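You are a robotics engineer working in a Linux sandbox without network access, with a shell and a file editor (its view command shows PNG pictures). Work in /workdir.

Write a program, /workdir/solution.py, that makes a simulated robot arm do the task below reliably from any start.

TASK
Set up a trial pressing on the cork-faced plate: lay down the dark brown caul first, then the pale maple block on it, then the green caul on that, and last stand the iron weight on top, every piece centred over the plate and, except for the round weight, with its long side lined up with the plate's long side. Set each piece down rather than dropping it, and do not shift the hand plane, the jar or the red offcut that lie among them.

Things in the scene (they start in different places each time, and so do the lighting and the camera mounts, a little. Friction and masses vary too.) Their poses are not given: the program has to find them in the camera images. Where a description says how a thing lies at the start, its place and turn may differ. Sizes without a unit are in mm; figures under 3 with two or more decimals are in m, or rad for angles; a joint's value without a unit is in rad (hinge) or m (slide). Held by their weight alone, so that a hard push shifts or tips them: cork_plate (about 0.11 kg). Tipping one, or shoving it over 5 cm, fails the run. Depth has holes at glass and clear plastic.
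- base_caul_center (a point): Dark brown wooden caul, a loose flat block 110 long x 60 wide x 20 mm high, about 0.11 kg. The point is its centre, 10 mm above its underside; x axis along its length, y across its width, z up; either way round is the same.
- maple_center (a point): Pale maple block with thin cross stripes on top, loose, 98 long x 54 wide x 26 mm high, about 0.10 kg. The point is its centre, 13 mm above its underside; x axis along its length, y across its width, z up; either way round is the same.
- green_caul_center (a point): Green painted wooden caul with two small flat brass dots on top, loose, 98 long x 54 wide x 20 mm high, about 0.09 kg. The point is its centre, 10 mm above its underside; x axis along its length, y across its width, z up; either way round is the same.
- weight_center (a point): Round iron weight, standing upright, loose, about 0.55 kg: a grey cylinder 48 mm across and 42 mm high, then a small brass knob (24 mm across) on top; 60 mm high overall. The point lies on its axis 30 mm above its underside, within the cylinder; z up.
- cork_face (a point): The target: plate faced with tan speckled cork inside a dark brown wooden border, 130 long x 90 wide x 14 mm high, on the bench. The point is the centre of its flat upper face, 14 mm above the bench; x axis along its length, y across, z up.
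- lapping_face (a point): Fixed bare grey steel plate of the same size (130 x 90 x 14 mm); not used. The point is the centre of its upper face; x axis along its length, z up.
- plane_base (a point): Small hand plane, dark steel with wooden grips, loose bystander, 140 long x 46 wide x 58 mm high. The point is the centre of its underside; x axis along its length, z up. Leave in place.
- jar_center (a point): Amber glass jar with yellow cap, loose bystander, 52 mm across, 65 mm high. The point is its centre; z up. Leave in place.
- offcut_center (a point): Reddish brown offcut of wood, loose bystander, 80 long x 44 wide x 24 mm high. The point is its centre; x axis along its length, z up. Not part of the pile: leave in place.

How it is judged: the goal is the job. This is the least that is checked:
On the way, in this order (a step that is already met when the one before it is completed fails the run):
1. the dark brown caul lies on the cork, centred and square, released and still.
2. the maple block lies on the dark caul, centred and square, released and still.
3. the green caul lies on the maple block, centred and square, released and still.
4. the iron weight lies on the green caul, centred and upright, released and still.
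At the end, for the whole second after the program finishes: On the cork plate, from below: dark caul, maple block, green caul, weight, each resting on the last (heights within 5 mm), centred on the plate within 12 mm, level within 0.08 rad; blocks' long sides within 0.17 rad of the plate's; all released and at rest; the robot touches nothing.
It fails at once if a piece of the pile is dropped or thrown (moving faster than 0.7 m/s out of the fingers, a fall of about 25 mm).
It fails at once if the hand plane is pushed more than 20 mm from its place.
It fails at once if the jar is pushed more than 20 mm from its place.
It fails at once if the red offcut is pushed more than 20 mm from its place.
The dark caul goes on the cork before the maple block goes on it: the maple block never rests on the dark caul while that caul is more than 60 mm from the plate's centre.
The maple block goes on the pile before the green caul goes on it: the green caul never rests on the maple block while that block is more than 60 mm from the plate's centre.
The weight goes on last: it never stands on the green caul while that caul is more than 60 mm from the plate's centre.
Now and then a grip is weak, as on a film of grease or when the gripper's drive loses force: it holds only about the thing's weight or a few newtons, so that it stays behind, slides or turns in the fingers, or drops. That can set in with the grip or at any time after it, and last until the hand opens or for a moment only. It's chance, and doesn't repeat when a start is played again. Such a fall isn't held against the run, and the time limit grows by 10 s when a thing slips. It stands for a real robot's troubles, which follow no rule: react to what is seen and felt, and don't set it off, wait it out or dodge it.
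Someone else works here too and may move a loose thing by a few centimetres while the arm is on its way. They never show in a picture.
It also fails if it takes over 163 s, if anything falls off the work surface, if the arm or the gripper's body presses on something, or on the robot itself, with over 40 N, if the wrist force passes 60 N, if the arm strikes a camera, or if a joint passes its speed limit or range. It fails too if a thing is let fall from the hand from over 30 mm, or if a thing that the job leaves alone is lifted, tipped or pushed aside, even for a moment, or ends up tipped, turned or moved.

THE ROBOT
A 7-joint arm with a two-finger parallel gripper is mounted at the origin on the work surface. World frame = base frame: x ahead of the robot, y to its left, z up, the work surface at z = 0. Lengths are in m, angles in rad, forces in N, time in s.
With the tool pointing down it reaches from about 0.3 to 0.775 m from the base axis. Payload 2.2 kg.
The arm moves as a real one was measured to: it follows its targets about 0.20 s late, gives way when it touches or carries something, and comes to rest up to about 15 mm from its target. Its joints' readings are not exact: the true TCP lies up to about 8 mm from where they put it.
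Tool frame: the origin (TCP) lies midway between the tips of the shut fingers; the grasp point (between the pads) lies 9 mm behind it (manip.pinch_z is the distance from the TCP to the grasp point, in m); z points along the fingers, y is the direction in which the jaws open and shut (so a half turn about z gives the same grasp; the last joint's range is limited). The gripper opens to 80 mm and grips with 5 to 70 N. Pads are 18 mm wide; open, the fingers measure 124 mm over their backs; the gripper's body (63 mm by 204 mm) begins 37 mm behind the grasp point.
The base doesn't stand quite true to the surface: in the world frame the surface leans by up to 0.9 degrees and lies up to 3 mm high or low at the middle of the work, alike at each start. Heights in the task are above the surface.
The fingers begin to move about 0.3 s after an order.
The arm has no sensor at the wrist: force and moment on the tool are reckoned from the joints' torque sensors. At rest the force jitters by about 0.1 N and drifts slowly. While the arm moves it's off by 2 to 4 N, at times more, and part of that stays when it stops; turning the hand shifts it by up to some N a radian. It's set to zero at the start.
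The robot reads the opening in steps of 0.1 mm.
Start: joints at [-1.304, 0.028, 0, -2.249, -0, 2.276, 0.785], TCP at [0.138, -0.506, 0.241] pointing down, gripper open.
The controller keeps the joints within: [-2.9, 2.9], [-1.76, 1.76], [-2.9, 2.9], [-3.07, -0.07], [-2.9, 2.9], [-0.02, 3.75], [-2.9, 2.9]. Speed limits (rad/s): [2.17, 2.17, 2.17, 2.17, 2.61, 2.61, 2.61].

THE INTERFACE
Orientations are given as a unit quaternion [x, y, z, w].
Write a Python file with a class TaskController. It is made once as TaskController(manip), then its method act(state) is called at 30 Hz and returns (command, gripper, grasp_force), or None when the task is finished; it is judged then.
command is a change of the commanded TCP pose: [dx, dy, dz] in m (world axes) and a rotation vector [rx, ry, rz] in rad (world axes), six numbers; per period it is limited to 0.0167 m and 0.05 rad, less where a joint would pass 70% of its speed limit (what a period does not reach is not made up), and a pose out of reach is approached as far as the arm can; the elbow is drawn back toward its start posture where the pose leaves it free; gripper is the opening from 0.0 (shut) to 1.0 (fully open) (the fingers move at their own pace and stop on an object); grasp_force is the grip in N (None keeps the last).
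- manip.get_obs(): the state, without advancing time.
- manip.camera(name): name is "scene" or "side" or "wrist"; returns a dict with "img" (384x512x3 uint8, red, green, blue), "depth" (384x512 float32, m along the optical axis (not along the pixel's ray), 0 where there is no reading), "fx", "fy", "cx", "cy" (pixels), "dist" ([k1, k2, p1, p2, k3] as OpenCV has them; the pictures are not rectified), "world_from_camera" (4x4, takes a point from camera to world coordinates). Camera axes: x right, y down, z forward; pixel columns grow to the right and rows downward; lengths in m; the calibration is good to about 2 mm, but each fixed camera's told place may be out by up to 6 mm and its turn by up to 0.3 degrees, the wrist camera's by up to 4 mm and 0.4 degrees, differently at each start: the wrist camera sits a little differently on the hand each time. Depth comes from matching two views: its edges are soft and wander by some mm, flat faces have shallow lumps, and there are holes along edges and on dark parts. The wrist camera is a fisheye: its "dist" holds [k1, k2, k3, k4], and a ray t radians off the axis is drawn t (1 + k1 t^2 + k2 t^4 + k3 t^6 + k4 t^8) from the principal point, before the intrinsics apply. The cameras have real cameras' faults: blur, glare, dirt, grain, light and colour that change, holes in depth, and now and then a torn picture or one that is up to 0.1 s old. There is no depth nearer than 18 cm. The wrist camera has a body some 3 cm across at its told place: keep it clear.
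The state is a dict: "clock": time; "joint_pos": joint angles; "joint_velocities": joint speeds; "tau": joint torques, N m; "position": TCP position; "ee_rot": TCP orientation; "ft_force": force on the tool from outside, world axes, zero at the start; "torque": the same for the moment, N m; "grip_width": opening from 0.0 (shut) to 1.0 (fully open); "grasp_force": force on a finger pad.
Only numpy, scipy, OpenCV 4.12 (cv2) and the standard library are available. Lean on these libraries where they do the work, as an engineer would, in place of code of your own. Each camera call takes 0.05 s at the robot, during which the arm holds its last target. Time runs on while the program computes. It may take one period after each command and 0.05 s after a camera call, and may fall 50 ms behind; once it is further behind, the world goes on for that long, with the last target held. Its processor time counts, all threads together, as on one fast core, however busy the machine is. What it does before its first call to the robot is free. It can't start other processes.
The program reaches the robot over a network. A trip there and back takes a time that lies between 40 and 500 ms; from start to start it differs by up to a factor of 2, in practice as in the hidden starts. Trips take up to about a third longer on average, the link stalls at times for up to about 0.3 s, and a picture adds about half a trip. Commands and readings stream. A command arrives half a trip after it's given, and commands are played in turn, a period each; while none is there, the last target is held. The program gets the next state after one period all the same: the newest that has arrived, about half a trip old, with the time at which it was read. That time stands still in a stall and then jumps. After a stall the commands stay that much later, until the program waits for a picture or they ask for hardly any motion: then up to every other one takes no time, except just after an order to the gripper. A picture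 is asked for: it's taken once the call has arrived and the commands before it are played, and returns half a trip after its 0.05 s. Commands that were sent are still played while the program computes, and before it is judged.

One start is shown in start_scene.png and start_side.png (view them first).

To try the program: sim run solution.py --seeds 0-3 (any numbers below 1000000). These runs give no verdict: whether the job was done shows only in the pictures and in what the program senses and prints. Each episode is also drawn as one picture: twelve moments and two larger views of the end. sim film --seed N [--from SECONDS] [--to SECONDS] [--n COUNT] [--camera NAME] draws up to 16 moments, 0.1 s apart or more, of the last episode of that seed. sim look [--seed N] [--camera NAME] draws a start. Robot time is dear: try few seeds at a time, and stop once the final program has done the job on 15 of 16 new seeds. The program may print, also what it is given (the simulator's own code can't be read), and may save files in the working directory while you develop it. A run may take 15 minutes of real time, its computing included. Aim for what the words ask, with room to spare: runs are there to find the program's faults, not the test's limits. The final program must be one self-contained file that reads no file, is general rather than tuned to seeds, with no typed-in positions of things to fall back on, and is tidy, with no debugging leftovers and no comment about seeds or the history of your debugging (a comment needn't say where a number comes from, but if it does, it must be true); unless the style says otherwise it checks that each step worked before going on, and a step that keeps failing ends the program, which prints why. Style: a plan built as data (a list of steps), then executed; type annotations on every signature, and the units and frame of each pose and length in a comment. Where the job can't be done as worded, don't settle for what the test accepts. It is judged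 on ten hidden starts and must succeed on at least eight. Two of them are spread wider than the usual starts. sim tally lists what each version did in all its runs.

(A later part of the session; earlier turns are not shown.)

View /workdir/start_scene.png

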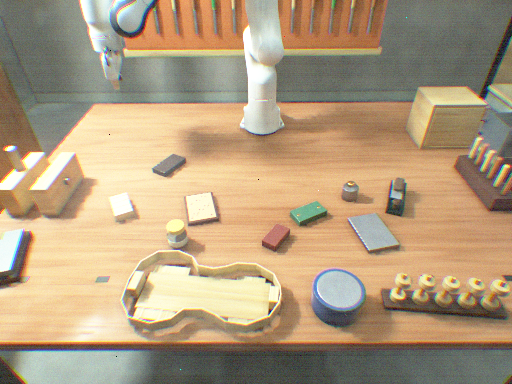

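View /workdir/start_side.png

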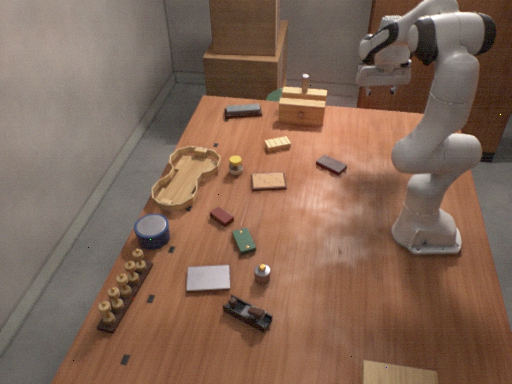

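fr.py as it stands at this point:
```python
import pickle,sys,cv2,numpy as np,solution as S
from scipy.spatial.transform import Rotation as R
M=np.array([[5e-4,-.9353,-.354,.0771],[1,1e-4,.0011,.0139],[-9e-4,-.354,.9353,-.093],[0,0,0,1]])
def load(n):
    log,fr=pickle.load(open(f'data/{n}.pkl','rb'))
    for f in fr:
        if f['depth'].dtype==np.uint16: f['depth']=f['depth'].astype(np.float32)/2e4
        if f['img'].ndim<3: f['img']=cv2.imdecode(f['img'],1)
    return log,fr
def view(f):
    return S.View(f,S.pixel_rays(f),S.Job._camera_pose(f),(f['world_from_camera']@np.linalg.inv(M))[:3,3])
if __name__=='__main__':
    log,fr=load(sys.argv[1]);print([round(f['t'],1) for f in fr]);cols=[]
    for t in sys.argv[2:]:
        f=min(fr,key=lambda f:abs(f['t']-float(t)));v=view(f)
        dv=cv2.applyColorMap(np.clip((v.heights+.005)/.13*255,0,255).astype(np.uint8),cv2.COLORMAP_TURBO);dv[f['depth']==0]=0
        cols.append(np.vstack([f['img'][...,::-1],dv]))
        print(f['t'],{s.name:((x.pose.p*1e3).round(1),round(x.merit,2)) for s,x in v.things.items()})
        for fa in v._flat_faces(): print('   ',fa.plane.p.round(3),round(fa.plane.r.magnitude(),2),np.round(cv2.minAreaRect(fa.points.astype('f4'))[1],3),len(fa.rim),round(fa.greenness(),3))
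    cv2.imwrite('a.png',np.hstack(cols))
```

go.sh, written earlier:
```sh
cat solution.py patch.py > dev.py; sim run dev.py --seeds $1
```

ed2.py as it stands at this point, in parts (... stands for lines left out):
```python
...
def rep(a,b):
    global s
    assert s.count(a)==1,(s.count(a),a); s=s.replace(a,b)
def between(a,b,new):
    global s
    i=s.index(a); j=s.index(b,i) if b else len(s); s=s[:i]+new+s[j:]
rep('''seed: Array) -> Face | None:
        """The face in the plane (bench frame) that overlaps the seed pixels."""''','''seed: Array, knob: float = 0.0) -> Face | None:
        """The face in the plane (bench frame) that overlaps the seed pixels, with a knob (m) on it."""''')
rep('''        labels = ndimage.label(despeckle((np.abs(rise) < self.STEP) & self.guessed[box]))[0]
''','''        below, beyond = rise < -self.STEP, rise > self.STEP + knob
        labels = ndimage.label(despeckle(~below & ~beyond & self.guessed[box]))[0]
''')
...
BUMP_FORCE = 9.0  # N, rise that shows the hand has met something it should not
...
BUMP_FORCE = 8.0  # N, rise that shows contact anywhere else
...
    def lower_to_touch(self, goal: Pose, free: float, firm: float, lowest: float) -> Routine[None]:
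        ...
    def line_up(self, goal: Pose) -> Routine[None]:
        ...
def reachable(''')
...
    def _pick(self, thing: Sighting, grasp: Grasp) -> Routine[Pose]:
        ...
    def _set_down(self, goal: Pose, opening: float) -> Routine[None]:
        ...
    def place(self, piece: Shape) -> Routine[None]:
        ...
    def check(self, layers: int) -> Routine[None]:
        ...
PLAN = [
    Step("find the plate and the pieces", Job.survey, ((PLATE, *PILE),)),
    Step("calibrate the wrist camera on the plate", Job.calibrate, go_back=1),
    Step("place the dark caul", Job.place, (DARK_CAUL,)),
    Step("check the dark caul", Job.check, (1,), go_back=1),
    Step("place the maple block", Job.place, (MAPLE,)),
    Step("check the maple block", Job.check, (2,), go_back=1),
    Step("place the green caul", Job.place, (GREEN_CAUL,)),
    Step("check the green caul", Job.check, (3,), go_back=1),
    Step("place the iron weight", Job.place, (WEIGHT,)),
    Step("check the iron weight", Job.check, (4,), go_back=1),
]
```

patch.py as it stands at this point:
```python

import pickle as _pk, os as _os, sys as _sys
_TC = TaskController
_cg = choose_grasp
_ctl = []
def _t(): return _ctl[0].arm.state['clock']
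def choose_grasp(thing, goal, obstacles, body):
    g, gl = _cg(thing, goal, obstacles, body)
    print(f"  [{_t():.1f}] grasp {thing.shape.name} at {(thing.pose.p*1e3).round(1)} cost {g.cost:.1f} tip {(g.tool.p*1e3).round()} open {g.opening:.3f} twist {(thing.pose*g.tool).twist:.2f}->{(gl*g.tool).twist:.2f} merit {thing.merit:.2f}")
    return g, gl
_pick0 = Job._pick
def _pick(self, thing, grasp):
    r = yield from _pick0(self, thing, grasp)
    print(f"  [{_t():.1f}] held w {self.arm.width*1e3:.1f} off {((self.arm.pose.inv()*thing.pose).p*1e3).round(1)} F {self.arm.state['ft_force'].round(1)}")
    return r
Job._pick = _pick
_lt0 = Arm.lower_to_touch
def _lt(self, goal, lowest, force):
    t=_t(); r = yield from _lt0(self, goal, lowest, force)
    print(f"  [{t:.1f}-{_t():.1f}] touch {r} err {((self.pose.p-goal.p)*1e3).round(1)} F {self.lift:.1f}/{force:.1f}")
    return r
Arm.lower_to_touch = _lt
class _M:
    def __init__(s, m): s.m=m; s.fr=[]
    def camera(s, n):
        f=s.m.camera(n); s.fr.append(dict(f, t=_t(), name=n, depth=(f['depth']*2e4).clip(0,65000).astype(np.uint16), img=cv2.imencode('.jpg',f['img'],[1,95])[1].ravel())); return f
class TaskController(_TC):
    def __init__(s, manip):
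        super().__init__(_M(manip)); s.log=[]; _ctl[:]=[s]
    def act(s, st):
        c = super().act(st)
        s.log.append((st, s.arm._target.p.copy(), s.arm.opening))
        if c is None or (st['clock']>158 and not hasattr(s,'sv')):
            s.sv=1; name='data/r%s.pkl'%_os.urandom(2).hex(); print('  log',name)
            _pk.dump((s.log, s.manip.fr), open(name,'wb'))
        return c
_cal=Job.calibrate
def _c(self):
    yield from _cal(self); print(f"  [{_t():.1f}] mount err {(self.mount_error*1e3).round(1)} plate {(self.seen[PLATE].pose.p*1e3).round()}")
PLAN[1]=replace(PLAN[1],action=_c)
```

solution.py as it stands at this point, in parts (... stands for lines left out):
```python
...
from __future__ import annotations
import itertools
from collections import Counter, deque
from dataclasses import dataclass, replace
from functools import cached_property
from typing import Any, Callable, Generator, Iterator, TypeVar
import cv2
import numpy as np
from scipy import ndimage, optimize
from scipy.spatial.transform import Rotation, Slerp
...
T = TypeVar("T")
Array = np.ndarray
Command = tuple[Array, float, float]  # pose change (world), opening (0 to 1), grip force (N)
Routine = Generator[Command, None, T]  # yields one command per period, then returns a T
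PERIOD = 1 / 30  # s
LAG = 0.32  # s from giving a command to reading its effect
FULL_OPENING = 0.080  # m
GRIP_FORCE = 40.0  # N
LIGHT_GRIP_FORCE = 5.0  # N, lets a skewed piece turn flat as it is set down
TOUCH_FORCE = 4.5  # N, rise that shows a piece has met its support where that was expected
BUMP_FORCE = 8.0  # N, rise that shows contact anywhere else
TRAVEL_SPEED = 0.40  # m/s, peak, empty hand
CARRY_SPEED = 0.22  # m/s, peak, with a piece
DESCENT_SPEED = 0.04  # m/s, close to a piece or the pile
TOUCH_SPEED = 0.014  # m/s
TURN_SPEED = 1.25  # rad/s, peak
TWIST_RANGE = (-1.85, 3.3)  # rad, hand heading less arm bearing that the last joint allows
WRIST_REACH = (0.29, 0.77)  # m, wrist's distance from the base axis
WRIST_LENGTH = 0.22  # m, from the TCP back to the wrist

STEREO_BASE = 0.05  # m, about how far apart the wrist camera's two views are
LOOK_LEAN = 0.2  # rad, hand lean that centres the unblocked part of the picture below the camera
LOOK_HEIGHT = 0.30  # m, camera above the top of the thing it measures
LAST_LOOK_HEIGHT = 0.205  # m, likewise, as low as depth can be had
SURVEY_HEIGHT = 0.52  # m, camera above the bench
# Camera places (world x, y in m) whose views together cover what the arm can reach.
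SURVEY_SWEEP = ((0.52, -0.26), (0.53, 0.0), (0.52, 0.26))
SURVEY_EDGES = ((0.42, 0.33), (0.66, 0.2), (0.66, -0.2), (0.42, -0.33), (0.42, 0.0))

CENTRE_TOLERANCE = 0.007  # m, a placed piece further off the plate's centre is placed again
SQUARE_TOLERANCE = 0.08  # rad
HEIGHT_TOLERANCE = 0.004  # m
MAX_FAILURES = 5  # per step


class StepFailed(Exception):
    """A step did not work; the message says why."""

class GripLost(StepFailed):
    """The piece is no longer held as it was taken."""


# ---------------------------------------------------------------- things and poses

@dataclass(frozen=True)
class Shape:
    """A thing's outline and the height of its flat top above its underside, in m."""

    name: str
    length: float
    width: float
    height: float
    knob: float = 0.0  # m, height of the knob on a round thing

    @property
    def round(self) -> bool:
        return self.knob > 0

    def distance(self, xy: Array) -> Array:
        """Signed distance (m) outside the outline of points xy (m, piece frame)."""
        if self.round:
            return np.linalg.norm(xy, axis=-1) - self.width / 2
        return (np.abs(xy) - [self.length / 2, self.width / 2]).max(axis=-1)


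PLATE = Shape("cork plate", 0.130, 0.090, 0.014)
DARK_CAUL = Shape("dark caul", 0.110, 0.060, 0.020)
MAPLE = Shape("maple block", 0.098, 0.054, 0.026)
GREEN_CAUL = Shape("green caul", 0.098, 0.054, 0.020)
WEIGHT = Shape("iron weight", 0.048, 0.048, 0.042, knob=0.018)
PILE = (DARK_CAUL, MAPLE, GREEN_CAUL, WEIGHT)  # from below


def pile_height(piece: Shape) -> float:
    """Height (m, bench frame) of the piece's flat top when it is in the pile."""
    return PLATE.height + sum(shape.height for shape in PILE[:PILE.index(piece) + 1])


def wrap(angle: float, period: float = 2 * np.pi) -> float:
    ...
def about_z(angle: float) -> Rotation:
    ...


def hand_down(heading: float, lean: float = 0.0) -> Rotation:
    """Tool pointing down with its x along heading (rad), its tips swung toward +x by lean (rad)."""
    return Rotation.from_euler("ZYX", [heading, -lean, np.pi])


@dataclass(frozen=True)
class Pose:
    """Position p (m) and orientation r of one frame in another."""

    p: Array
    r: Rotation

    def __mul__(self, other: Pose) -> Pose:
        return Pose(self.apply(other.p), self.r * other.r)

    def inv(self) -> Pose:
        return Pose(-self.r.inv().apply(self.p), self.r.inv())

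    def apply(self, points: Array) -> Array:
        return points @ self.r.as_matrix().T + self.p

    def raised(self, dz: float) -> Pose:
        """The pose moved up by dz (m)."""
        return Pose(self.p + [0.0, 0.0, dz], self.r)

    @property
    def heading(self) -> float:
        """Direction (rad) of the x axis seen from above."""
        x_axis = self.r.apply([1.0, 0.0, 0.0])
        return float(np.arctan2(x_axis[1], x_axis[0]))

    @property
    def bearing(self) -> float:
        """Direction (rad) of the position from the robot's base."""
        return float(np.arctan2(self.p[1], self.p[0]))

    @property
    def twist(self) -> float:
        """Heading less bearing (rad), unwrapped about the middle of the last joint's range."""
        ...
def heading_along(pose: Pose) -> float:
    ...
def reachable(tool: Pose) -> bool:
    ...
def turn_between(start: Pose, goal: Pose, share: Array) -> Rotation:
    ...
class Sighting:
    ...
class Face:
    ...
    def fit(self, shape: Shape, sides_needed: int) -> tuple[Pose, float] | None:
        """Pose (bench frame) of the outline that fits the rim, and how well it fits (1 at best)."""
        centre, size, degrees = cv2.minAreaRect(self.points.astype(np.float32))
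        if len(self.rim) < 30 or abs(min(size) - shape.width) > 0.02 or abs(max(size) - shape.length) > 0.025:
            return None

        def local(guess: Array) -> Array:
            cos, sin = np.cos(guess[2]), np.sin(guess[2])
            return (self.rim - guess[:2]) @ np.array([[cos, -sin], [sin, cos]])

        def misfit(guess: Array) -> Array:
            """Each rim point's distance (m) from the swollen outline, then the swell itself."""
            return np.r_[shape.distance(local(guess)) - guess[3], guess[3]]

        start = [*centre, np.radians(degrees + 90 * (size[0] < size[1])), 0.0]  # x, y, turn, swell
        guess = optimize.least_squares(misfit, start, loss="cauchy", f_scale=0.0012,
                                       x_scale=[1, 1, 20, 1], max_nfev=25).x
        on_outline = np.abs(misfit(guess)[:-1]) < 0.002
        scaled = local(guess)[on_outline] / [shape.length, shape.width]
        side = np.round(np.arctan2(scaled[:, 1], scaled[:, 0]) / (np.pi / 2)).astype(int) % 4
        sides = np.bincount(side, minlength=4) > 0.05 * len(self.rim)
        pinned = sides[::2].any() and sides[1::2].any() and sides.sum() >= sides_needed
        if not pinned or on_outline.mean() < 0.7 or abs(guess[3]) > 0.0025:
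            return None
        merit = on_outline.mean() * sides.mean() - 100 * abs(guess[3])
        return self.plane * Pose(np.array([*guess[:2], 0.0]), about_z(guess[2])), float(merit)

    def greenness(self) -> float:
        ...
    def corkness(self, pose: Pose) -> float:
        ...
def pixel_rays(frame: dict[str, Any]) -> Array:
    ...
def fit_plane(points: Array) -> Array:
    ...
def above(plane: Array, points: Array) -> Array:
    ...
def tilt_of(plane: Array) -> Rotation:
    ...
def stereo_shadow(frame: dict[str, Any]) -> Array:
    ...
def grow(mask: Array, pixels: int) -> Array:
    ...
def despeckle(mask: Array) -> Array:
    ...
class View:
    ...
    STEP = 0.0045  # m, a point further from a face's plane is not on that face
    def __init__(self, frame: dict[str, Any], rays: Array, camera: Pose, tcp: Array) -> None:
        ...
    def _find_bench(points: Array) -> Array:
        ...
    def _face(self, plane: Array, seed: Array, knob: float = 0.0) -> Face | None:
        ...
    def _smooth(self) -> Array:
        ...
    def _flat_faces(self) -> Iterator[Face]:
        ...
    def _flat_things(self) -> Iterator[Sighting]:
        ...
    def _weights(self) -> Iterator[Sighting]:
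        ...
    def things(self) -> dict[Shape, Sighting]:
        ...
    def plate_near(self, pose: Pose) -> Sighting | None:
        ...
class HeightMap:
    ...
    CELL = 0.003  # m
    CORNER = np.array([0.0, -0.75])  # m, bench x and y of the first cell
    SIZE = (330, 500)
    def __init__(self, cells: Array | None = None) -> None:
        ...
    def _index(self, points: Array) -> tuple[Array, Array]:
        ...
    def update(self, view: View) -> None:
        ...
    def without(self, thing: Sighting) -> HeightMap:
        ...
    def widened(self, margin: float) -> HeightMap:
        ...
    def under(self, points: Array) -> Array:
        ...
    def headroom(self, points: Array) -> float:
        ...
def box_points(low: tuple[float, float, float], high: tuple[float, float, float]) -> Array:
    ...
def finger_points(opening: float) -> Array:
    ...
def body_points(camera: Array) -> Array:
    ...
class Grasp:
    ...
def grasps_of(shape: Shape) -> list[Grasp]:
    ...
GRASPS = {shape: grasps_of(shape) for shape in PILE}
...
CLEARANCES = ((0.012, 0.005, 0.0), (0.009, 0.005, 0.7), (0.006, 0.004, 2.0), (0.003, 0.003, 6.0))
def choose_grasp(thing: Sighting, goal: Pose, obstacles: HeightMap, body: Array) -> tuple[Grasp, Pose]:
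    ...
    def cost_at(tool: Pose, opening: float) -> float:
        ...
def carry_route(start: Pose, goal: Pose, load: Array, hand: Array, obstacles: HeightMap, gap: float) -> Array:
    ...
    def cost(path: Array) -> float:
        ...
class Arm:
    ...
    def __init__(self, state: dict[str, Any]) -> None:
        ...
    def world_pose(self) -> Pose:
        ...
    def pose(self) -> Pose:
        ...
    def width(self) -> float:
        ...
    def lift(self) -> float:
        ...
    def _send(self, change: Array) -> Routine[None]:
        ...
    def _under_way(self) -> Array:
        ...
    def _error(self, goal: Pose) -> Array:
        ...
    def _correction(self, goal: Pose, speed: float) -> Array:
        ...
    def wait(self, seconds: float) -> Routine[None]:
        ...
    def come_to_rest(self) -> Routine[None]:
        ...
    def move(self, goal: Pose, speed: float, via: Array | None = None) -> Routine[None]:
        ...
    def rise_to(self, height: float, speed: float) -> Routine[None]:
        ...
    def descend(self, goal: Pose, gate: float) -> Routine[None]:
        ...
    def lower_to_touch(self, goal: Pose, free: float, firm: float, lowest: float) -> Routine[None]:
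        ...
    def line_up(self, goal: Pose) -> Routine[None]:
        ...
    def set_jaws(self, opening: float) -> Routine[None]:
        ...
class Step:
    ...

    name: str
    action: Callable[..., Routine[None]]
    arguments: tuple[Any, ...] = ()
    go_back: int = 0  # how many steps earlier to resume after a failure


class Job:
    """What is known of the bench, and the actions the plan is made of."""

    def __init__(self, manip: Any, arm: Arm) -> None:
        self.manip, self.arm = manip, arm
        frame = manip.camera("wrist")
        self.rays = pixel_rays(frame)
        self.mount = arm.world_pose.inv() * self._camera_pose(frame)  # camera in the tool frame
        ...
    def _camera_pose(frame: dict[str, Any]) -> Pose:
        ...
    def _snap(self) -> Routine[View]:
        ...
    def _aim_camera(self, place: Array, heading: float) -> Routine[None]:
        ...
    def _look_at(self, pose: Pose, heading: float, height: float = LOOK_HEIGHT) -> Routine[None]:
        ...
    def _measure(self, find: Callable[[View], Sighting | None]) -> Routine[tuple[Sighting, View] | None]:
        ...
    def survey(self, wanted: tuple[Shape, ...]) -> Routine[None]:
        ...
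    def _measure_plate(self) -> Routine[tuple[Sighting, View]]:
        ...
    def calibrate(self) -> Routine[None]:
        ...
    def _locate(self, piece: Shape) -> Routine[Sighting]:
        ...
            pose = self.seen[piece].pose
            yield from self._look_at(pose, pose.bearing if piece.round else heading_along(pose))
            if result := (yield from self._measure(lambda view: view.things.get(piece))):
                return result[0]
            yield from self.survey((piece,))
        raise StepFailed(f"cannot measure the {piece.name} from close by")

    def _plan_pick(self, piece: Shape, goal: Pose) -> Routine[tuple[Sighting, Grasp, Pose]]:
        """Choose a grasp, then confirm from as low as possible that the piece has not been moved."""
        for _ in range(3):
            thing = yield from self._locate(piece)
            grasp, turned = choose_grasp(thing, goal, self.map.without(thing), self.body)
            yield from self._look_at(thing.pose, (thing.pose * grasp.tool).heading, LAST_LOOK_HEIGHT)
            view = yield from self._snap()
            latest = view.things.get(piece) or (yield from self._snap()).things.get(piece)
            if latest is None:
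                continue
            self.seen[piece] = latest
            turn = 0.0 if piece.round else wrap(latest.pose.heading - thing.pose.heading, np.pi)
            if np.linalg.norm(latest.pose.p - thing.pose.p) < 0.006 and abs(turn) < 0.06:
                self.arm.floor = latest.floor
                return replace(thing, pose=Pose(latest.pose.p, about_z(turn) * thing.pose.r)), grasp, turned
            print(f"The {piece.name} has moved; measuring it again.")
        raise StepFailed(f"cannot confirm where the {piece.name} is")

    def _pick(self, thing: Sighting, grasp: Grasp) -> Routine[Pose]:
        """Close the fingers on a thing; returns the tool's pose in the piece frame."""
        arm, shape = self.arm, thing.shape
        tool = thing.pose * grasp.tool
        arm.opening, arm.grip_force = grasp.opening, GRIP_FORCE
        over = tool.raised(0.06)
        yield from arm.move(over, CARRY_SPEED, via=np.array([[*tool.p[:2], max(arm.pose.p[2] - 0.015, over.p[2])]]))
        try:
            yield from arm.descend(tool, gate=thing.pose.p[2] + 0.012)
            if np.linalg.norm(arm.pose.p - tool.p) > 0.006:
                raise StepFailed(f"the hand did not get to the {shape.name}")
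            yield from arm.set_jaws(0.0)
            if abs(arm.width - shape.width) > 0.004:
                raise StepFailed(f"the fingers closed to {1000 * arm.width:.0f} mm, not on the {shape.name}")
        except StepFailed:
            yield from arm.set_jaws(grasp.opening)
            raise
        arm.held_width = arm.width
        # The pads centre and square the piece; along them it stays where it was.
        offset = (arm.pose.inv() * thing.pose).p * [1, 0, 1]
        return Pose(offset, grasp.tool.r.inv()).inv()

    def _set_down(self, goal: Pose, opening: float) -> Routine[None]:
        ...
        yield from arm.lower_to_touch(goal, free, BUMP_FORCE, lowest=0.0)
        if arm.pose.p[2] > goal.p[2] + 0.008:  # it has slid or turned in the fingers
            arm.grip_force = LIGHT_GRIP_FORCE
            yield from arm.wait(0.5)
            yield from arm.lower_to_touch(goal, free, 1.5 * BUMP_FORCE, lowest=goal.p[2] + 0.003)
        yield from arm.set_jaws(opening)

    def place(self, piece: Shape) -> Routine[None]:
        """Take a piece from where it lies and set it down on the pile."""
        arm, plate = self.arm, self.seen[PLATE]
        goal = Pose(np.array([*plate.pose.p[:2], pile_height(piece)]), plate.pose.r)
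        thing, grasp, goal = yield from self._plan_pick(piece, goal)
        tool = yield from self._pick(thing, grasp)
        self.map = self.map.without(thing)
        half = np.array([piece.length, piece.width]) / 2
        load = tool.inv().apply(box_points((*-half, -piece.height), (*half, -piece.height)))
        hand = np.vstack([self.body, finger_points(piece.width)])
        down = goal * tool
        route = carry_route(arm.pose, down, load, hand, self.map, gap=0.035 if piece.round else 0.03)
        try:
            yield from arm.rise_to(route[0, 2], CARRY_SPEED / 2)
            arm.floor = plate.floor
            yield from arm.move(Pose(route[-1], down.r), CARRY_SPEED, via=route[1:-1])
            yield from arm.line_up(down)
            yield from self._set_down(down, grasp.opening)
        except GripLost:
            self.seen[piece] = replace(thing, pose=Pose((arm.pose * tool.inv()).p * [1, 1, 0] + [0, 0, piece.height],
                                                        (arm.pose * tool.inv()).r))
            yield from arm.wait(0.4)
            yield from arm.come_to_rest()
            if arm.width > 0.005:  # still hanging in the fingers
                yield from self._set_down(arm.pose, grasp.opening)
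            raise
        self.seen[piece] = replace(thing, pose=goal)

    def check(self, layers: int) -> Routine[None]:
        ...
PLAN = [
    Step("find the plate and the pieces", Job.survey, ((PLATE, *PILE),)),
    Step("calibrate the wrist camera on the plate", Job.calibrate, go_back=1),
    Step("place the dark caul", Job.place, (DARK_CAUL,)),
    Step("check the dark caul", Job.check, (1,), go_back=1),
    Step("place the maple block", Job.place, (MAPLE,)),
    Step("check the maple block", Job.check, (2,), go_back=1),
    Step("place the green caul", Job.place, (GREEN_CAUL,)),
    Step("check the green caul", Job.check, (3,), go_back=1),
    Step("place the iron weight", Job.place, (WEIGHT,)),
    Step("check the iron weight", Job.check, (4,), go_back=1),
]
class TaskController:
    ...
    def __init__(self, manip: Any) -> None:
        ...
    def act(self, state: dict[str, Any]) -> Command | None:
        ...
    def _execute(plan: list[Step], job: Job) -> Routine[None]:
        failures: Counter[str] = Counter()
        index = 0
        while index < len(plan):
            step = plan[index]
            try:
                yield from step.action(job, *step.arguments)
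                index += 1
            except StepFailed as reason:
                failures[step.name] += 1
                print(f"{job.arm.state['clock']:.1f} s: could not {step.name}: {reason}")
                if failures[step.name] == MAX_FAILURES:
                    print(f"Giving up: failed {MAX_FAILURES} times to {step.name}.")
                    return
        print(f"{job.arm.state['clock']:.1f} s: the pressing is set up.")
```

```bash
cd /workdir; cat > ed3.py <<'E'
exec(open('ed2.py').read().split("rep('''seed")[0])
between('def pile_height','def wrap','''def pile_height(top: Shape) -> float:
    """Height (m, bench frame) of the flat top of the plate, or of a piece when it is in the pile."""
    layers = (PLATE, *PILE)
    return sum(shape.height for shape in layers[:layers.index(top) + 1])


''')
between('    def _plan_pick(','    def _pick(','''    def _confirm(self, thing: Sighting, heading: float) -> Routine[Sighting | None]:
        """Look once more, from as low as possible with a heading (rad); None if the thing has moved."""
        piece = thing.shape
        yield from self._look_at(thing.pose, heading, LAST_LOOK_HEIGHT)
        latest = (yield from self._snap()).things.get(piece) or (yield from self._snap()).things.get(piece)
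        if latest is None:
            return None
        self.seen[piece] = latest
        turn = 0.0 if piece.round else wrap(latest.pose.heading - thing.pose.heading, np.pi)
        if np.linalg.norm(latest.pose.p - thing.pose.p) > 0.006 or abs(turn) > 0.06:
            return None
        self.arm.floor = latest.floor
        return replace(latest, pose=Pose(latest.pose.p, about_z(turn) * thing.pose.r))

''')
between('    def place(','class TaskController','''    def _carry(self, thing: Sighting, tool: Pose, goal: Pose, opening: float) -> Routine[None]:
        """Take the thing, held at tool (piece frame), to goal (bench frame) and open (m) there."""
        arm, piece = self.arm, thing.shape
        half = np.array([piece.length, piece.width]) / 2
        load = tool.inv().apply(box_points((*-half, -piece.height), (*half, -piece.height)))
        hand = np.vstack([self.body, finger_points(piece.width)])
        down = goal * tool
        self.map = self.map.without(thing)
        route = carry_route(arm.pose, down, load, hand, self.map, gap=0.035 if piece.round else 0.03)
        try:
            yield from arm.rise_to(route[0, 2], CARRY_SPEED / 2)
            arm.floor = self.seen[PLATE].floor
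            yield from arm.move(Pose(route[-1], down.r), CARRY_SPEED, via=route[1:-1])
            yield from arm.line_up(down)
            yield from self._set_down(down, opening)
        except GripLost:
            lost = arm.pose * tool.inv()
            self.seen[piece] = replace(thing, pose=Pose(np.array([*lost.p[:2], piece.height]), lost.r))
            yield from arm.come_to_rest()
            yield from arm.wait(0.3)
            if arm.width > 0.005:  # still hanging in the fingers
                yield from self._set_down(arm.pose, opening)
            raise
        self.seen[piece] = replace(thing, pose=goal)

    def place(self, piece: Shape) -> Routine[None]:
        """Take a piece from where it lies and set it down on the pile."""
        plate = self.seen[PLATE].pose
        goal = Pose(np.array([*plate.p[:2], pile_height(piece)]), plate.r)
        for _ in range(3):
            thing = yield from self._locate(piece)
            if Placement.of(thing, plate).within(0.7):
                return
            grasp, turned = choose_grasp(thing, goal, self.map.without(thing), self.body)
            if thing := (yield from self._confirm(thing, (thing.pose * grasp.tool).heading)):
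                tool = yield from self._pick(thing, grasp)
                return (yield from self._carry(thing, tool, turned, grasp.opening))
            print(f"The {piece.name} is not where it was; measuring it again.")
        raise StepFailed(f"cannot confirm where the {piece.name} is")

    def check(self, top: Shape) -> Routine[None]:
        """Measure the plate, and fail unless the piece that should be on top by now lies well."""
        plate = self.seen[PLATE].pose
        heading = heading_along(plate)
        # Toward one end, so that the pile cannot hide both, and with the two views astride the pile.
        aside = about_z(heading).apply([0.025, STEREO_BASE / 3, 0.0])
        yield from self._aim_camera(np.array([*plate.p[:2], pile_height(top) + LOOK_HEIGHT]) + aside, heading)
        base, view = yield from self._measure_plate()
        if top is PLATE:
            return
        things = view.things if top in view.things else (yield from self._snap()).things
        self.seen.update({piece: things[piece] for piece in PILE if piece in things})
        for later in PILE[PILE.index(top) + 1:]:
            if later in things and things[later].pose.p[2] > pile_height(top) + later.height / 2 \\
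                    and Placement.of(things[later], base.pose).offset < 0.06:
                return  # covered by a piece whose own step comes next
        if top not in things:
            raise StepFailed(f"the {top.name} is not on the pile")
        placement = Placement.of(things[top], base.pose)
        if not placement.within(1.0):
            raise StepFailed(f"the {top.name} is {placement}")
        print(f"The {top.name} is {placement}.")


# A failure goes back to the check of the layer below, since a slip may have upset that too.
PLAN = [
    Step("find the plate and the pieces", Job.survey, ((PLATE, *PILE),)),
    Step("calibrate the wrist camera on the plate", Job.calibrate, go_back=1),
    Step("measure the plate", Job.check, (PLATE,)),
    Step("place the dark caul", Job.place, (DARK_CAUL,), go_back=1),
    Step("check the dark caul", Job.check, (DARK_CAUL,), go_back=2),
    Step("place the maple block", Job.place, (MAPLE,), go_back=1),
    Step("check the maple block", Job.check, (MAPLE,), go_back=2),
    Step("place the green caul", Job.place, (GREEN_CAUL,), go_back=1),
    Step("check the green caul", Job.check, (GREEN_CAUL,), go_back=2),
    Step("place the iron weight", Job.place, (WEIGHT,), go_back=1),
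    Step("check the iron weight", Job.check, (WEIGHT,), go_back=2),
]


''')
rep('''class Job:
''','''@dataclass(frozen=True)
class Placement:
    """How far a piece is from its place in the pile."""

    offset: float  # m, sideways from the plate's centre
    rise: float  # m, above its proper height
    turn: float  # rad, from the plate's long side
    tilt: float  # rad, from level

    @staticmethod
    def of(thing: Sighting, plate: Pose) -> Placement:
        """plate is in the bench frame."""
        pose = plate.inv() * thing.pose
        return Placement(float(np.hypot(*pose.p[:2])), thing.pose.p[2] - pile_height(thing.shape),
                         0.0 if thing.shape.round else wrap(pose.heading, np.pi),
                         float(np.arccos(min(pose.r.as_matrix()[2, 2], 1.0))))

    def within(self, share: float) -> bool:
        """Whether every error is within a share of its tolerance."""
        return (self.offset < share * CENTRE_TOLERANCE and abs(self.rise) < share * HEIGHT_TOLERANCE
                and max(abs(self.turn), self.tilt) < share * ANGLE_TOLERANCE)

    def __str__(self) -> str:
        return (f"{1000 * self.offset:.1f} mm off centre, {1000 * self.rise:+.1f} mm off in height, "
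                f"{self.turn:+.2f} rad off square and {self.tilt:.2f} rad off level")


class Job:
''')
rep("SQUARE_TOLERANCE = 0.08","ANGLE_TOLERANCE = 0.06")
rep('''                    return
        print(f"{job''','''                    return
                index -= step.go_back
        print(f"{job''')
open('solution.py','w').write(s)
p=open('patch.py').read()
a=p.index('def _lt(');b=p.index('Arm.lower_to_touch = _lt')
p=p[:a]+'''def _lt(self, goal, free, firm, lowest):
    t=_t(); r = yield from _lt0(self, goal, free, firm, lowest)
    print(f"  [{t:.1f}-{_t():.1f}] touch err {((self.pose.p-goal.p)*1e3).round(1)} dF {self.lift-free:.1f}")
'''+p[b:]
p=p.replace("    r = yield from _pick0","    t=_t(); r = yield from _pick0").replace('[{_t():.1f}] held','[{t:.1f}-{_t():.1f}] held')
open('patch.py','w').write(p)
E
python3 ed3.py; cat > wt.py <<'E'
from fr import *
import glob
for n in sys.argv[1:]:
    log,fr=load(n)
    for f in fr[1:]:
        v=view(f);w=v.things.get(S.WEIGHT)
        if w or v.eye[2]>.48: print(n,round(f['t'],1),round(v.eye[2],2),w and ((w.pose.p*1e3).round(1),round(w.merit,2)),len(list(v._weights())))
E
python3 wt.py rfb9d rd81a r2bbc | head -70
```

```text
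rfb9d 2.6 0.51 (array([ 473.9, -299.4,   42.4]), 0.72) 1
rfb9d 4.6 0.52 (array([ 480.8, -297. ,   42.7]), 0.57) 1
rfb9d 6.8 0.51 None 0
rfb9d 8.7 0.52 None 0
rfb9d 11.0 0.51 None 0
rfb9d 13.6 0.51 (array([ 477.8, -300.5,   41.9]), 0.79) 1
rfb9d 46.1 0.32 (array([ 477.6, -298.5,   42.1]), 0.77) 1
rfb9d 46.4 0.32 (array([ 477.6, -298.8,   42.1]), 0.79) 1
rfb9d 83.6 0.34 (array([ 479. , -296.7,   42.2]), 0.84) 1
rfb9d 83.9 0.34 (array([ 478.8, -296.7,   42.2]), 0.85) 1
rfb9d 99.9 0.42 (array([407.9, 174.2, 122.3]), 0.84) 1
rfb9d 100.2 0.42 (array([408. , 174.2, 122.4]), 0.82) 1
rd81a 2.5 0.51 None 0
rd81a 4.3 0.51 (array([ 613.9, -185.2,   41.8]), 0.73) 1
rd81a 6.4 0.51 None 0
rd81a 7.8 0.51 None 0
rd81a 10.1 0.51 None 0
rd81a 12.5 0.51 (array([ 610.7, -190. ,   42.5]), 0.72) 1
rd81a 15.5 0.31 (array([ 612.1, -184.4,   42.1]), 0.89) 1
rd81a 15.7 0.31 (array([ 611.9, -184.6,   42. ]), 0.86) 1
rd81a 40.2 0.32 (array([ 608.3, -189.6,   42.2]), 0.88) 1
rd81a 40.4 0.32 (array([ 608.5, -189.4,   42. ]), 0.81) 1
rd81a 71.5 0.34 (array([ 613.2, -187. ,   42.1]), 0.83) 1
rd81a 71.8 0.34 (array([ 613. , -187.1,   42. ]), 0.84) 1
rd81a 83.7 0.42 (array([ 409.3, -194.7,  122.2]), 0.83) 1
rd81a 84.2 0.42 (array([ 409.2, -194.6,  122. ]), 0.85) 1
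r2bbc 2.5 0.51 (array([553.7, -28.7,  41.6]), 0.66) 1
r2bbc 4.2 0.51 (array([561.3, -24.5,  42.1]), 0.71) 1
r2bbc 6.2 0.51 (array([565.7, -19.8,  42.6]), 0.7) 1
r2bbc 16.9 0.31 (array([556.4, -26.3,  41.9]), 0.84) 1
r2bbc 17.2 0.31 (array([556.5, -26.9,  42.1]), 0.78) 1
r2bbc 30.7 0.32 (array([560.5, -26.9,  41.8]), 0.83) 1
r2bbc 31.0 0.32 (array([560.3, -26.9,  42. ]), 0.81) 1
r2bbc 67.1 0.52 (array([554.3, -29. ,  42. ]), 0.7) 1
r2bbc 71.1 0.52 (array([554.8, -28.7,  42.2]), 0.74) 1
r2bbc 74.9 0.52 (array([554.9, -29.3,  41.8]), 0.63) 1
r2bbc 78.8 0.52 (array([554.5, -28.2,  41.3]), 0.68) 1
r2bbc 83.1 0.52 (array([554.9, -28.7,  41.5]), 0.66) 1
r2bbc 86.9 0.52 (array([553.8, -28.5,  41.6]), 0.68) 1
r2bbc 90.7 0.52 (array([554.7, -28.9,  41.7]), 0.63) 1
r2bbc 94.8 0.52 (array([554.2, -28.7,  41.6]), 0.7) 1
```

```bash
cd /workdir; python3 - <<'E'
from fr import *
from scipy import ndimage
log,fr=load('rd81a');f=fr[1];v=view(f);self=v
summits = (self._smooth > .05) & (self._smooth < 0.16) & self.known
summits &= self._smooth > cv2.dilate(self._smooth, np.ones((31, 31), np.uint8)) - 0.005
labels, count = ndimage.label(summits)
for l in range(1,count+1):
    k=v.points[labels==l]
    if np.hypot(*(k.mean(0)[:2]-[.608,-.19]))<.04:
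        print(len(k),k.mean(0),(v.pixel_size[labels==l]**2).sum())
        sh=np.percentile(k[:,2],75)-.018; r=np.linalg.norm(v.points[...,:2]-k[:,:2].mean(0),axis=-1);ring=(abs(r-.018)<.003)&v.known
        print(sh,np.median(v.heights[ring]),ring.sum());fa=v._face(np.array([0,0,sh]),ring,.018);print(len(fa.rim),cv2.minAreaRect(fa.points.astype('f4')),fa.fit(S.WEIGHT,3), np.sort(np.linalg.norm(fa.rim,axis=1)).round(3))
        y,x=np.argwhere(labels==l).mean(0).astype(int);np.set_printoptions(linewidth=250);print((np.where(f['depth']>0,v.heights,0)[y-18:y+20:2,x-18:x+19]*1e3).astype(int))
E
```

```text
148 [ 0.60751134 -0.18961504  0.05977844] 0.00024308426
0.04259488 0.043296635 329
115 ((0.0006493255496025085, -0.0006102137267589569), (0.04488158971071243, 0.04264845699071884), 87.12032318115234) None [0.02  0.02  0.02  0.02  0.02  0.02  0.02  0.02  0.02  0.02  0.02  0.02
 0.02  0.021 0.021 0.021 0.021 0.021 0.021 0.021 0.021 0.021 0.021 0.021
 0.021 0.021 0.021 0.021 0.021 0.021 0.021 0.021 0.021 0.021 0.021 0.021
 0.021 0.021 0.021 0.021 0.021 0.021 0.021 0.021 0.021 0.021 0.021 0.021
 0.021 0.021 0.021 0.021 0.021 0.021 0.021 0.021 0.021 0.021 0.021 0.022
 0.022 0.022 0.022 0.022 0.022 0.022 0.022 0.022 0.022 0.022 0.022 0.022
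 0.022 0.022 0.022 0.022 0.022 0.022 0.022 0.022 0.022 0.022 0.022 0.022
 0.022 0.022 0.022 0.022 0.022 0.022 0.022 0.022 0.022 0.022 0.022 0.022
 0.022 0.022 0.022 0.022 0.023 0.023 0.023 0.023 0.023 0.023 0.023 0.023
 0.023 0.023 0.023 0.023 0.023 0.023 0.023]
[[ 0  0  0  0  0  0  1  0  0  0  0  0  0  0  0  0  0  0  0  0  0  1  1  1  0  0  0  0  0  0  0  0  1  0  0  0  0]
 [ 0  0  0  0  0  0  1  0  0  0  0  0  0  0  0  0  0  0  0  0  0  1  1  0  0  0  0  0  0  0  0  0  1  0  1  0  0]
 [ 0  0  1  1  1  0  0  0  0  0  0  0  0  0  1  4  4  6  7  4  2  1  1  1  1  2  2  2  1  1  0  0  0  0  0  0  0]
 [ 1  0  0  0  0  0  0  0  0  0  1  1  0  0  0 40 40 40 37 34 33 31 30 31 32 32 28 25  0 11  3  2  2  0  0  0  0]
 [ 0  0  0  0  0  0  0  0  0  0  0 36 41 42 43 43 44 43 43 43 43 43 42 42 42 42 42 41 39 38  0  0  4  1  0  0  0]
 [ 0  0  0  0  0  0  0  0 37 37 41 42 43 44 47 47 50 50 48 48 46 46 45 45 45 44 44 43 43 42 41 35 20  8  1  0  0]
 [ 0  0  0  0  0  0  0 38 41 42 43 44 45 47 51 54 56 56 57 58 56 55 54 52 51 48 45 45 44 43 44 42 38 29  0  4  0]
 [ 0  0  0  1  0  0 41 42 43 45 47 48 50 54 56 58 58 59 59 59 59 59 59 58 57 54 52 48 46 44 44 43 43 42 37 28  0]
 [ 0  0  1  0  0 40 42 44 44 47 50 54 56 59 59 59 60 60 60 61 61 61 60 60 60 57 54 52 46 45 44 44 44 43 42 39 36]
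 [ 0  0  0  0 36 42 43 43 45 46 51 56 60 60 60 60 59 59 60 61 61 60 60 60  0 58 55 51 46 45 45 44 43  0 42 41 36]
 [ 0  1  0  0  0 41 42 42 43 46 51 56 57 60 60 60 60 60 60 60 60 60 60 60 59  0 52 48 46 45 44 44 43 42 42 42 37]
 [ 0  0  0  0 36 41 42 43 43 44 45 52 57 58 60 60 60 60 59 59 59 59 60 59 58 54 50 47 45 44 44 43 43 42 42 40 39]
 [ 0  0  0  0 36 39 43 43 43 43 44 45 49 53 58 58 58 59 59 59 59 57 57 56 54 50 47 45 44 44 43 43 43 42 41 40 37]
 [ 0  0  0  0 33 33 39 42 42 42 44 44 45 46 49 52 54 56 56 55 54 54 52 49 48 46 45 45 44 43 43 43 43 42 40 35 31]
 [ 0  0  0  0  0 19 33 39 42 43 43 44 44 44 45 44 45 46 46 46 46 46 46 46 44 45 44 44 43 43 43 42 41 40 37 32 24]
 [ 0  0  0  0  0  0  0 29 39 42 43 44 44 44 43 44 44 44 44 44 45 44 44 44 44 44 43 43 43 42 42 41 38 36 30 24 15]
 [ 0  0  0  0  0  0  0  0 29 39 42 43 43 43 43 43 43 43 43 43 42 42 43 43 43 43 42 42 42 42 39 35 30 26 21 14 10]
 [ 0  0  0  0  0  0  1  1  5  0  0 39 41 41 41 41 41 41 41 41 41 42 42 43 42 42 40 39 37 34 29 24 19 13  9  4  2]
 [ 0  0  0  0  0  0  0  0  1  2  3  6  0 21 24 26 27 28 30 33 33 33 33 32 32 32 29 25 21 19 13 10  6  2  1  0  0]]
```

```bash
cd /workdir; cat > ed4.py <<'E'
exec(open('ed2.py').read().split("rep('''seed")[0])
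rep("shape.distance(local(guess)) - guess[3], guess[3]]","shape.distance(local(guess)) + RIM_INSET - guess[3], guess[3]]")
rep("abs(guess[3]) > 0.0025","abs(guess[3]) > 0.0027")
rep("LOOK_LEAN =","RIM_INSET = 0.001  # m, about how far inside its true outline a face's rim is seen\nLOOK_LEAN =")
open('solution.py','w').write(s)
E
python3 ed4.py; python3 wt.py rd81a | head -4; sh go.sh 2,5,6,7
```

```text
rd81a 2.5 0.51 (array([ 607.7, -188.7,   42.6]), 0.85) 1
rd81a 4.3 0.51 (array([ 613.9, -185.2,   41.8]), 0.83) 1
rd81a 6.4 0.51 None 0
rd81a 7.8 0.51 None 0
seed 2: ran (89.78 s, 0.13 s of it while the program computed)
  peaks (forces smoothed over 0.04 s; joint_speed as a share of its limit): {'wrist_N': 7.29, 'joint_speed': 0.62}; upsets: ['base_caul was moved 19 mm at 22.2 s']
  printed:
      [15.3] mount err [3.8 0.3 0.7] plate [653. -70.  14.]
      [21.7] grasp dark caul at [ 612.1 -335.    20.1] cost 0.0 tip [  0.   0. -13.] open 0.080 twist -1.08->-0.25 merit 0.99
    The dark caul is not where it was; measuring it again.
      [25.3] grasp dark caul at [ 628.5 -344.2   20.1] cost 0.0 tip [  0.   0. -13.] open 0.080 twist -1.08->-0.25 merit 1.00
      [26.8-30.4] held w 59.4 off [ -0.6   1.3 -16.5] F [-1.6 -2.3  1.2]
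      [33.2-35.3] touch err [ 1.7 -0.4  0.5] dF 5.8
    The dark caul is 2.9 mm off centre, +0.2 mm off in height, -0.00 rad off square and 0.00 rad off level.
      [41.7] grasp maple block at [466.1   4.9  26.2] cost 0.9 tip [-18.   0. -13.] open 0.074 twist 0.67->-0.27 merit 0.97
      [43.5-46.9] held w 53.5 off [ 16.5  -0.8 -15.3] F [-1.2  1.7  1. ]
      [49.5-51.1] touch err [ 2.3 -0.3  0.2] dF 5.6
    The maple block is 4.3 mm off centre, +0.2 mm off in height, +0.00 rad off square and 0.00 rad off level.
      [57.5] grasp green caul at [506.  312.6  20.2] cost 0.0 tip [  0.   0. -13.] open 0.074 twist 0.15->-0.26 merit 0.99
      [59.1-62.6] held w 53.4 off [ -1.2  -0.4 -14.6] F [-2.   1.4  1. ]
      [66.8-68.7] touch err [ 2.8 -0.3 -0.2] dF 5.5
    The green caul is 3.5 mm off centre, +0.3 mm off in height, -0.00 rad off square and 0.00 rad off level.
      [74.7] grasp iron weight at [455.6 101.2  42.3] cost 0.0 tip [  0.   0. -20.] open 0.068 twist -0.01->0.26 merit 0.94
      [76.5-79.9] held w 46.5 off [ -1.3  -0.2 -22.2] F [-0.5  2.5 -0.1]
      [83.3-84.6] touch err [-0.  -0.4 -0.1] dF 5.6
    The iron weight is 1.0 mm off centre, +0.4 mm off in height, +0.00 rad off square and 0.00 rad off level.
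    88.3 s: the pressing is set up.
      log data/r7338.pkl
seed 5: ran (112.17 s, 0.11 s of it while the program computed)
  peaks (forces smoothed over 0.04 s; joint_speed as a share of its limit): {'wrist_N': 6.78, 'joint_speed': 0.66}
  printed:
      [14.4] mount err [-1.5 -0.2 -0.3] plate [348. 383.  14.]
      [22.2] grasp dark caul at [ 553.4 -138.6   20. ] cost 0.0 tip [  0.   0. -13.] open 0.080 twist -0.62->-1.34 merit 0.98
      [23.6-27.0] held w 59.4 off [ -0.9   0.9 -13.8] F [ 0.2 -1.1  0.8]
      [32.2-34.1] touch err [ 2.4  2.2 -0.3] dF 6.2
    The dark caul is 2.9 mm off centre, +0.0 mm off in height, +0.00 rad off square and 0.00 rad off level.
      [41.8] grasp maple block at [498.5 216.8  26. ] cost 0.0 tip [  0.   0. -13.] open 0.074 twist 1.27->-1.34 merit 0.97
      [43.3-46.7] held w 53.4 off [ -0.4  -1.2 -14.1] F [ 1.4 -8.2  1.4]
      [50.7-52.6] touch err [0.5 1.  1.9] dF 5.4
    The maple block is 2.2 mm off centre, -0.0 mm off in height, +0.01 rad off square and 0.00 rad off level.
      [60.3] grasp green caul at [ 608.2 -329.1   20. ] cost 0.0 tip [  0.   0. -13.] open 0.074 twist -0.85->-1.34 merit 0.95
      [61.7-65.1] held w 53.4 off [ -0.4   1.3 -13.6] F [-0.4  0.3  2. ]
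      [71.9-73.3] touch err [0.7 1.1 0.1] dF 3.2
    The green caul is 0.9 mm off centre, -0.1 mm off in height, +0.00 rad off square and 0.00 rad off level.
      [79.5] grasp iron weight at [559.1  86.5  42.1] cost 0.0 tip [  0.   0. -20.] open 0.068 twist -0.11->0.23 merit 0.94
      [81.0-84.4] held w 46.5 off [ -1.2   0.4 -20.9] F [-2.1 -4.2  3.1]
      [86.0-87.7] touch err [-3.7  0.1 -5.7] dF 4.9
    88.8 s: could not place the iron weight: the piece slipped in the fingers
    The green caul is 1.1 mm off centre, -0.1 mm off in height, -0.02 rad off square and 0.00 rad off level.
      [94.9] grasp iron weight at [557.   93.1  42. ] cost 0.0 tip [  0.   0. -20.] open 0.068 twist 0.16->-0.03 merit 0.93
      [96.4-99.9] held w 46.7 off [ -1.2  -0.2 -20.9] F [-1.9 -5.2  2.8]
      [104.7-106.2] touch err [ 1.5  1.  -2. ] dF 6.0
    The iron weight is 3.1 mm off centre, +0.0 mm off in height, +0.00 rad off square and 0.00 rad off level.
    110.7 s: the pressing is set up.
      log data/r7656.pkl
seed 6: ran (85.95 s, 0.07 s of it while the program computed)
  peaks (forces smoothed over 0.04 s; joint_speed as a share of its limit): {'wrist_N': 7.47, 'joint_speed': 0.69}
  printed:
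      [15.8] mount err [ 1.3 -0.1  0.3] plate [ 628. -210.   14.]
      [21.2] grasp dark caul at [ 463.4 -179.2   20.1] cost 0.0 tip [  0.   0. -13.] open 0.080 twist 1.29->0.26 merit 0.99
      [22.8-26.3] held w 59.3 off [ -1.3  -0.9 -15.7] F [-6.9 -4.7  1.7]
      [28.8-30.2] touch err [ 1.1 -0.3  0.2] dF 3.5
    The dark caul is 4.8 mm off centre, +0.1 mm off in height, +0.00 rad off square and 0.00 rad off level.
      [36.4] grasp maple block at [482.5 -22.6  26.1] cost 0.0 tip [  0.   0. -13.] open 0.074 twist 0.64->0.26 merit 0.97
      [37.9-41.3] held w 53.4 off [ -2.    0.6 -15.5] F [-8.7 -3.5  0.5]
      [44.3-45.8] touch err [-0.8 -0.2 -0.1] dF 3.5
    The maple block is 3.7 mm off centre, +0.1 mm off in height, +0.01 rad off square and 0.00 rad off level.
      [52.4] grasp green caul at [683.6 -34.2  20.1] cost 0.0 tip [  0.   0. -13.] open 0.074 twist 1.10->0.26 merit 0.97
      [53.9-57.3] held w 53.4 off [ -0.5  -1.2 -14.8] F [-8.1 -5.1  1.7]
      [60.0-61.9] touch err [ 3.2 -1.2 -0.7] dF 5.1
    The green caul is 4.9 mm off centre, +0.1 mm off in height, +0.00 rad off square and 0.00 rad off level.
      [68.5] grasp iron weight at [443.7 230.1  42.2] cost 0.0 tip [  0.   0. -20.] open 0.068 twist -0.94->0.26 merit 0.93
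      [71.0-74.5] held w 46.5 off [  0.    0.3 -22.3] F [-7.1  0.2  5.2]
      [79.4-80.7] touch err [0.2 0.4 0.8] dF 1.7
    The iron weight is 2.3 mm off centre, +0.1 mm off in height, +0.00 rad off square and 0.00 rad off level.
    84.5 s: the pressing is set up.
      log data/rd631.pkl
seed 7: ran (82.03 s, 0.09 s of it while the program computed)
  peaks (forces smoothed over 0.04 s; joint_speed as a share of its limit): {'wrist_N': 6.6, 'joint_speed': 0.63}
  printed:
      [14.3] mount err [1.5 2.7 0.3] plate [552. 136.  14.]
      [20.9] grasp dark caul at [ 571.5 -302.6   20.1] cost 0.0 tip [  0.   0. -13.] open 0.080 twist -1.50->0.37 merit 0.97
      [22.3-25.6] held w 59.3 off [  0.3   1.3 -12.3] F [-0.1 -2.7  1.2]
      [29.6-31.4] touch err [-0.5 -0.1  1.5] dF 5.3
    The dark caul is 1.4 mm off centre, +0.1 mm off in height, -0.01 rad off square and 0.00 rad off level.
      [37.0] grasp maple block at [345.6 389.4  26.1] cost 0.0 tip [  0.   0. -13.] open 0.074 twist 0.80->0.36 merit 0.96
      [38.5-41.8] held w 53.4 off [ -0.8  -0.9 -13. ] F [-5.5 -3.6  0.4]
      [45.5-47.0] touch err [ 0.2 -1.3  0.4] dF 1.6
    The maple block is 3.3 mm off centre, +0.1 mm off in height, -0.01 rad off square and 0.00 rad off level.
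      [53.0] grasp green caul at [647.8 -15.6  20.1] cost 0.0 tip [  0.   0. -13.] open 0.074 twist 0.94->0.37 merit 0.99
      [54.4-57.7] held w 53.4 off [ -0.7  -0.9 -12.6] F [-5.7  0.7  1. ]
      [60.1-62.3] touch err [ 0.8 -0.1 -0.8] dF 5.6
    The green caul is 1.1 mm off centre, +0.2 mm off in height, +0.00 rad off square and 0.00 rad off level.
      [67.7] grasp iron weight at [487.5 -76.8  42.1] cost 0.0 tip [  0.   0. -20.] open 0.068 twist -0.32->0.37 merit 0.94
      [69.2-72.6] held w 46.4 off [ -1.1   0.5 -20.1] F [-3.9  1.6  2.1]
      [75.7-77.2] touch err [-1.9 -1.2  0.2] dF 2.2
    The iron weight is 1.6 mm off centre, +0.4 mm off in height, +0.00 rad off square and 0.00 rad off level.
    80.6 s: the pressing is set up.
      log data/r3c60.pkl
seed 2 drawn, picture: /workdir/pics/film_28_2.png
seed 5 drawn, picture: /workdir/pics/film_28_5.png
seed 6 drawn, picture: /workdir/pics/film_28_6.png
seed 7 drawn, picture: /workdir/pics/film_28_7.png
4 run
```

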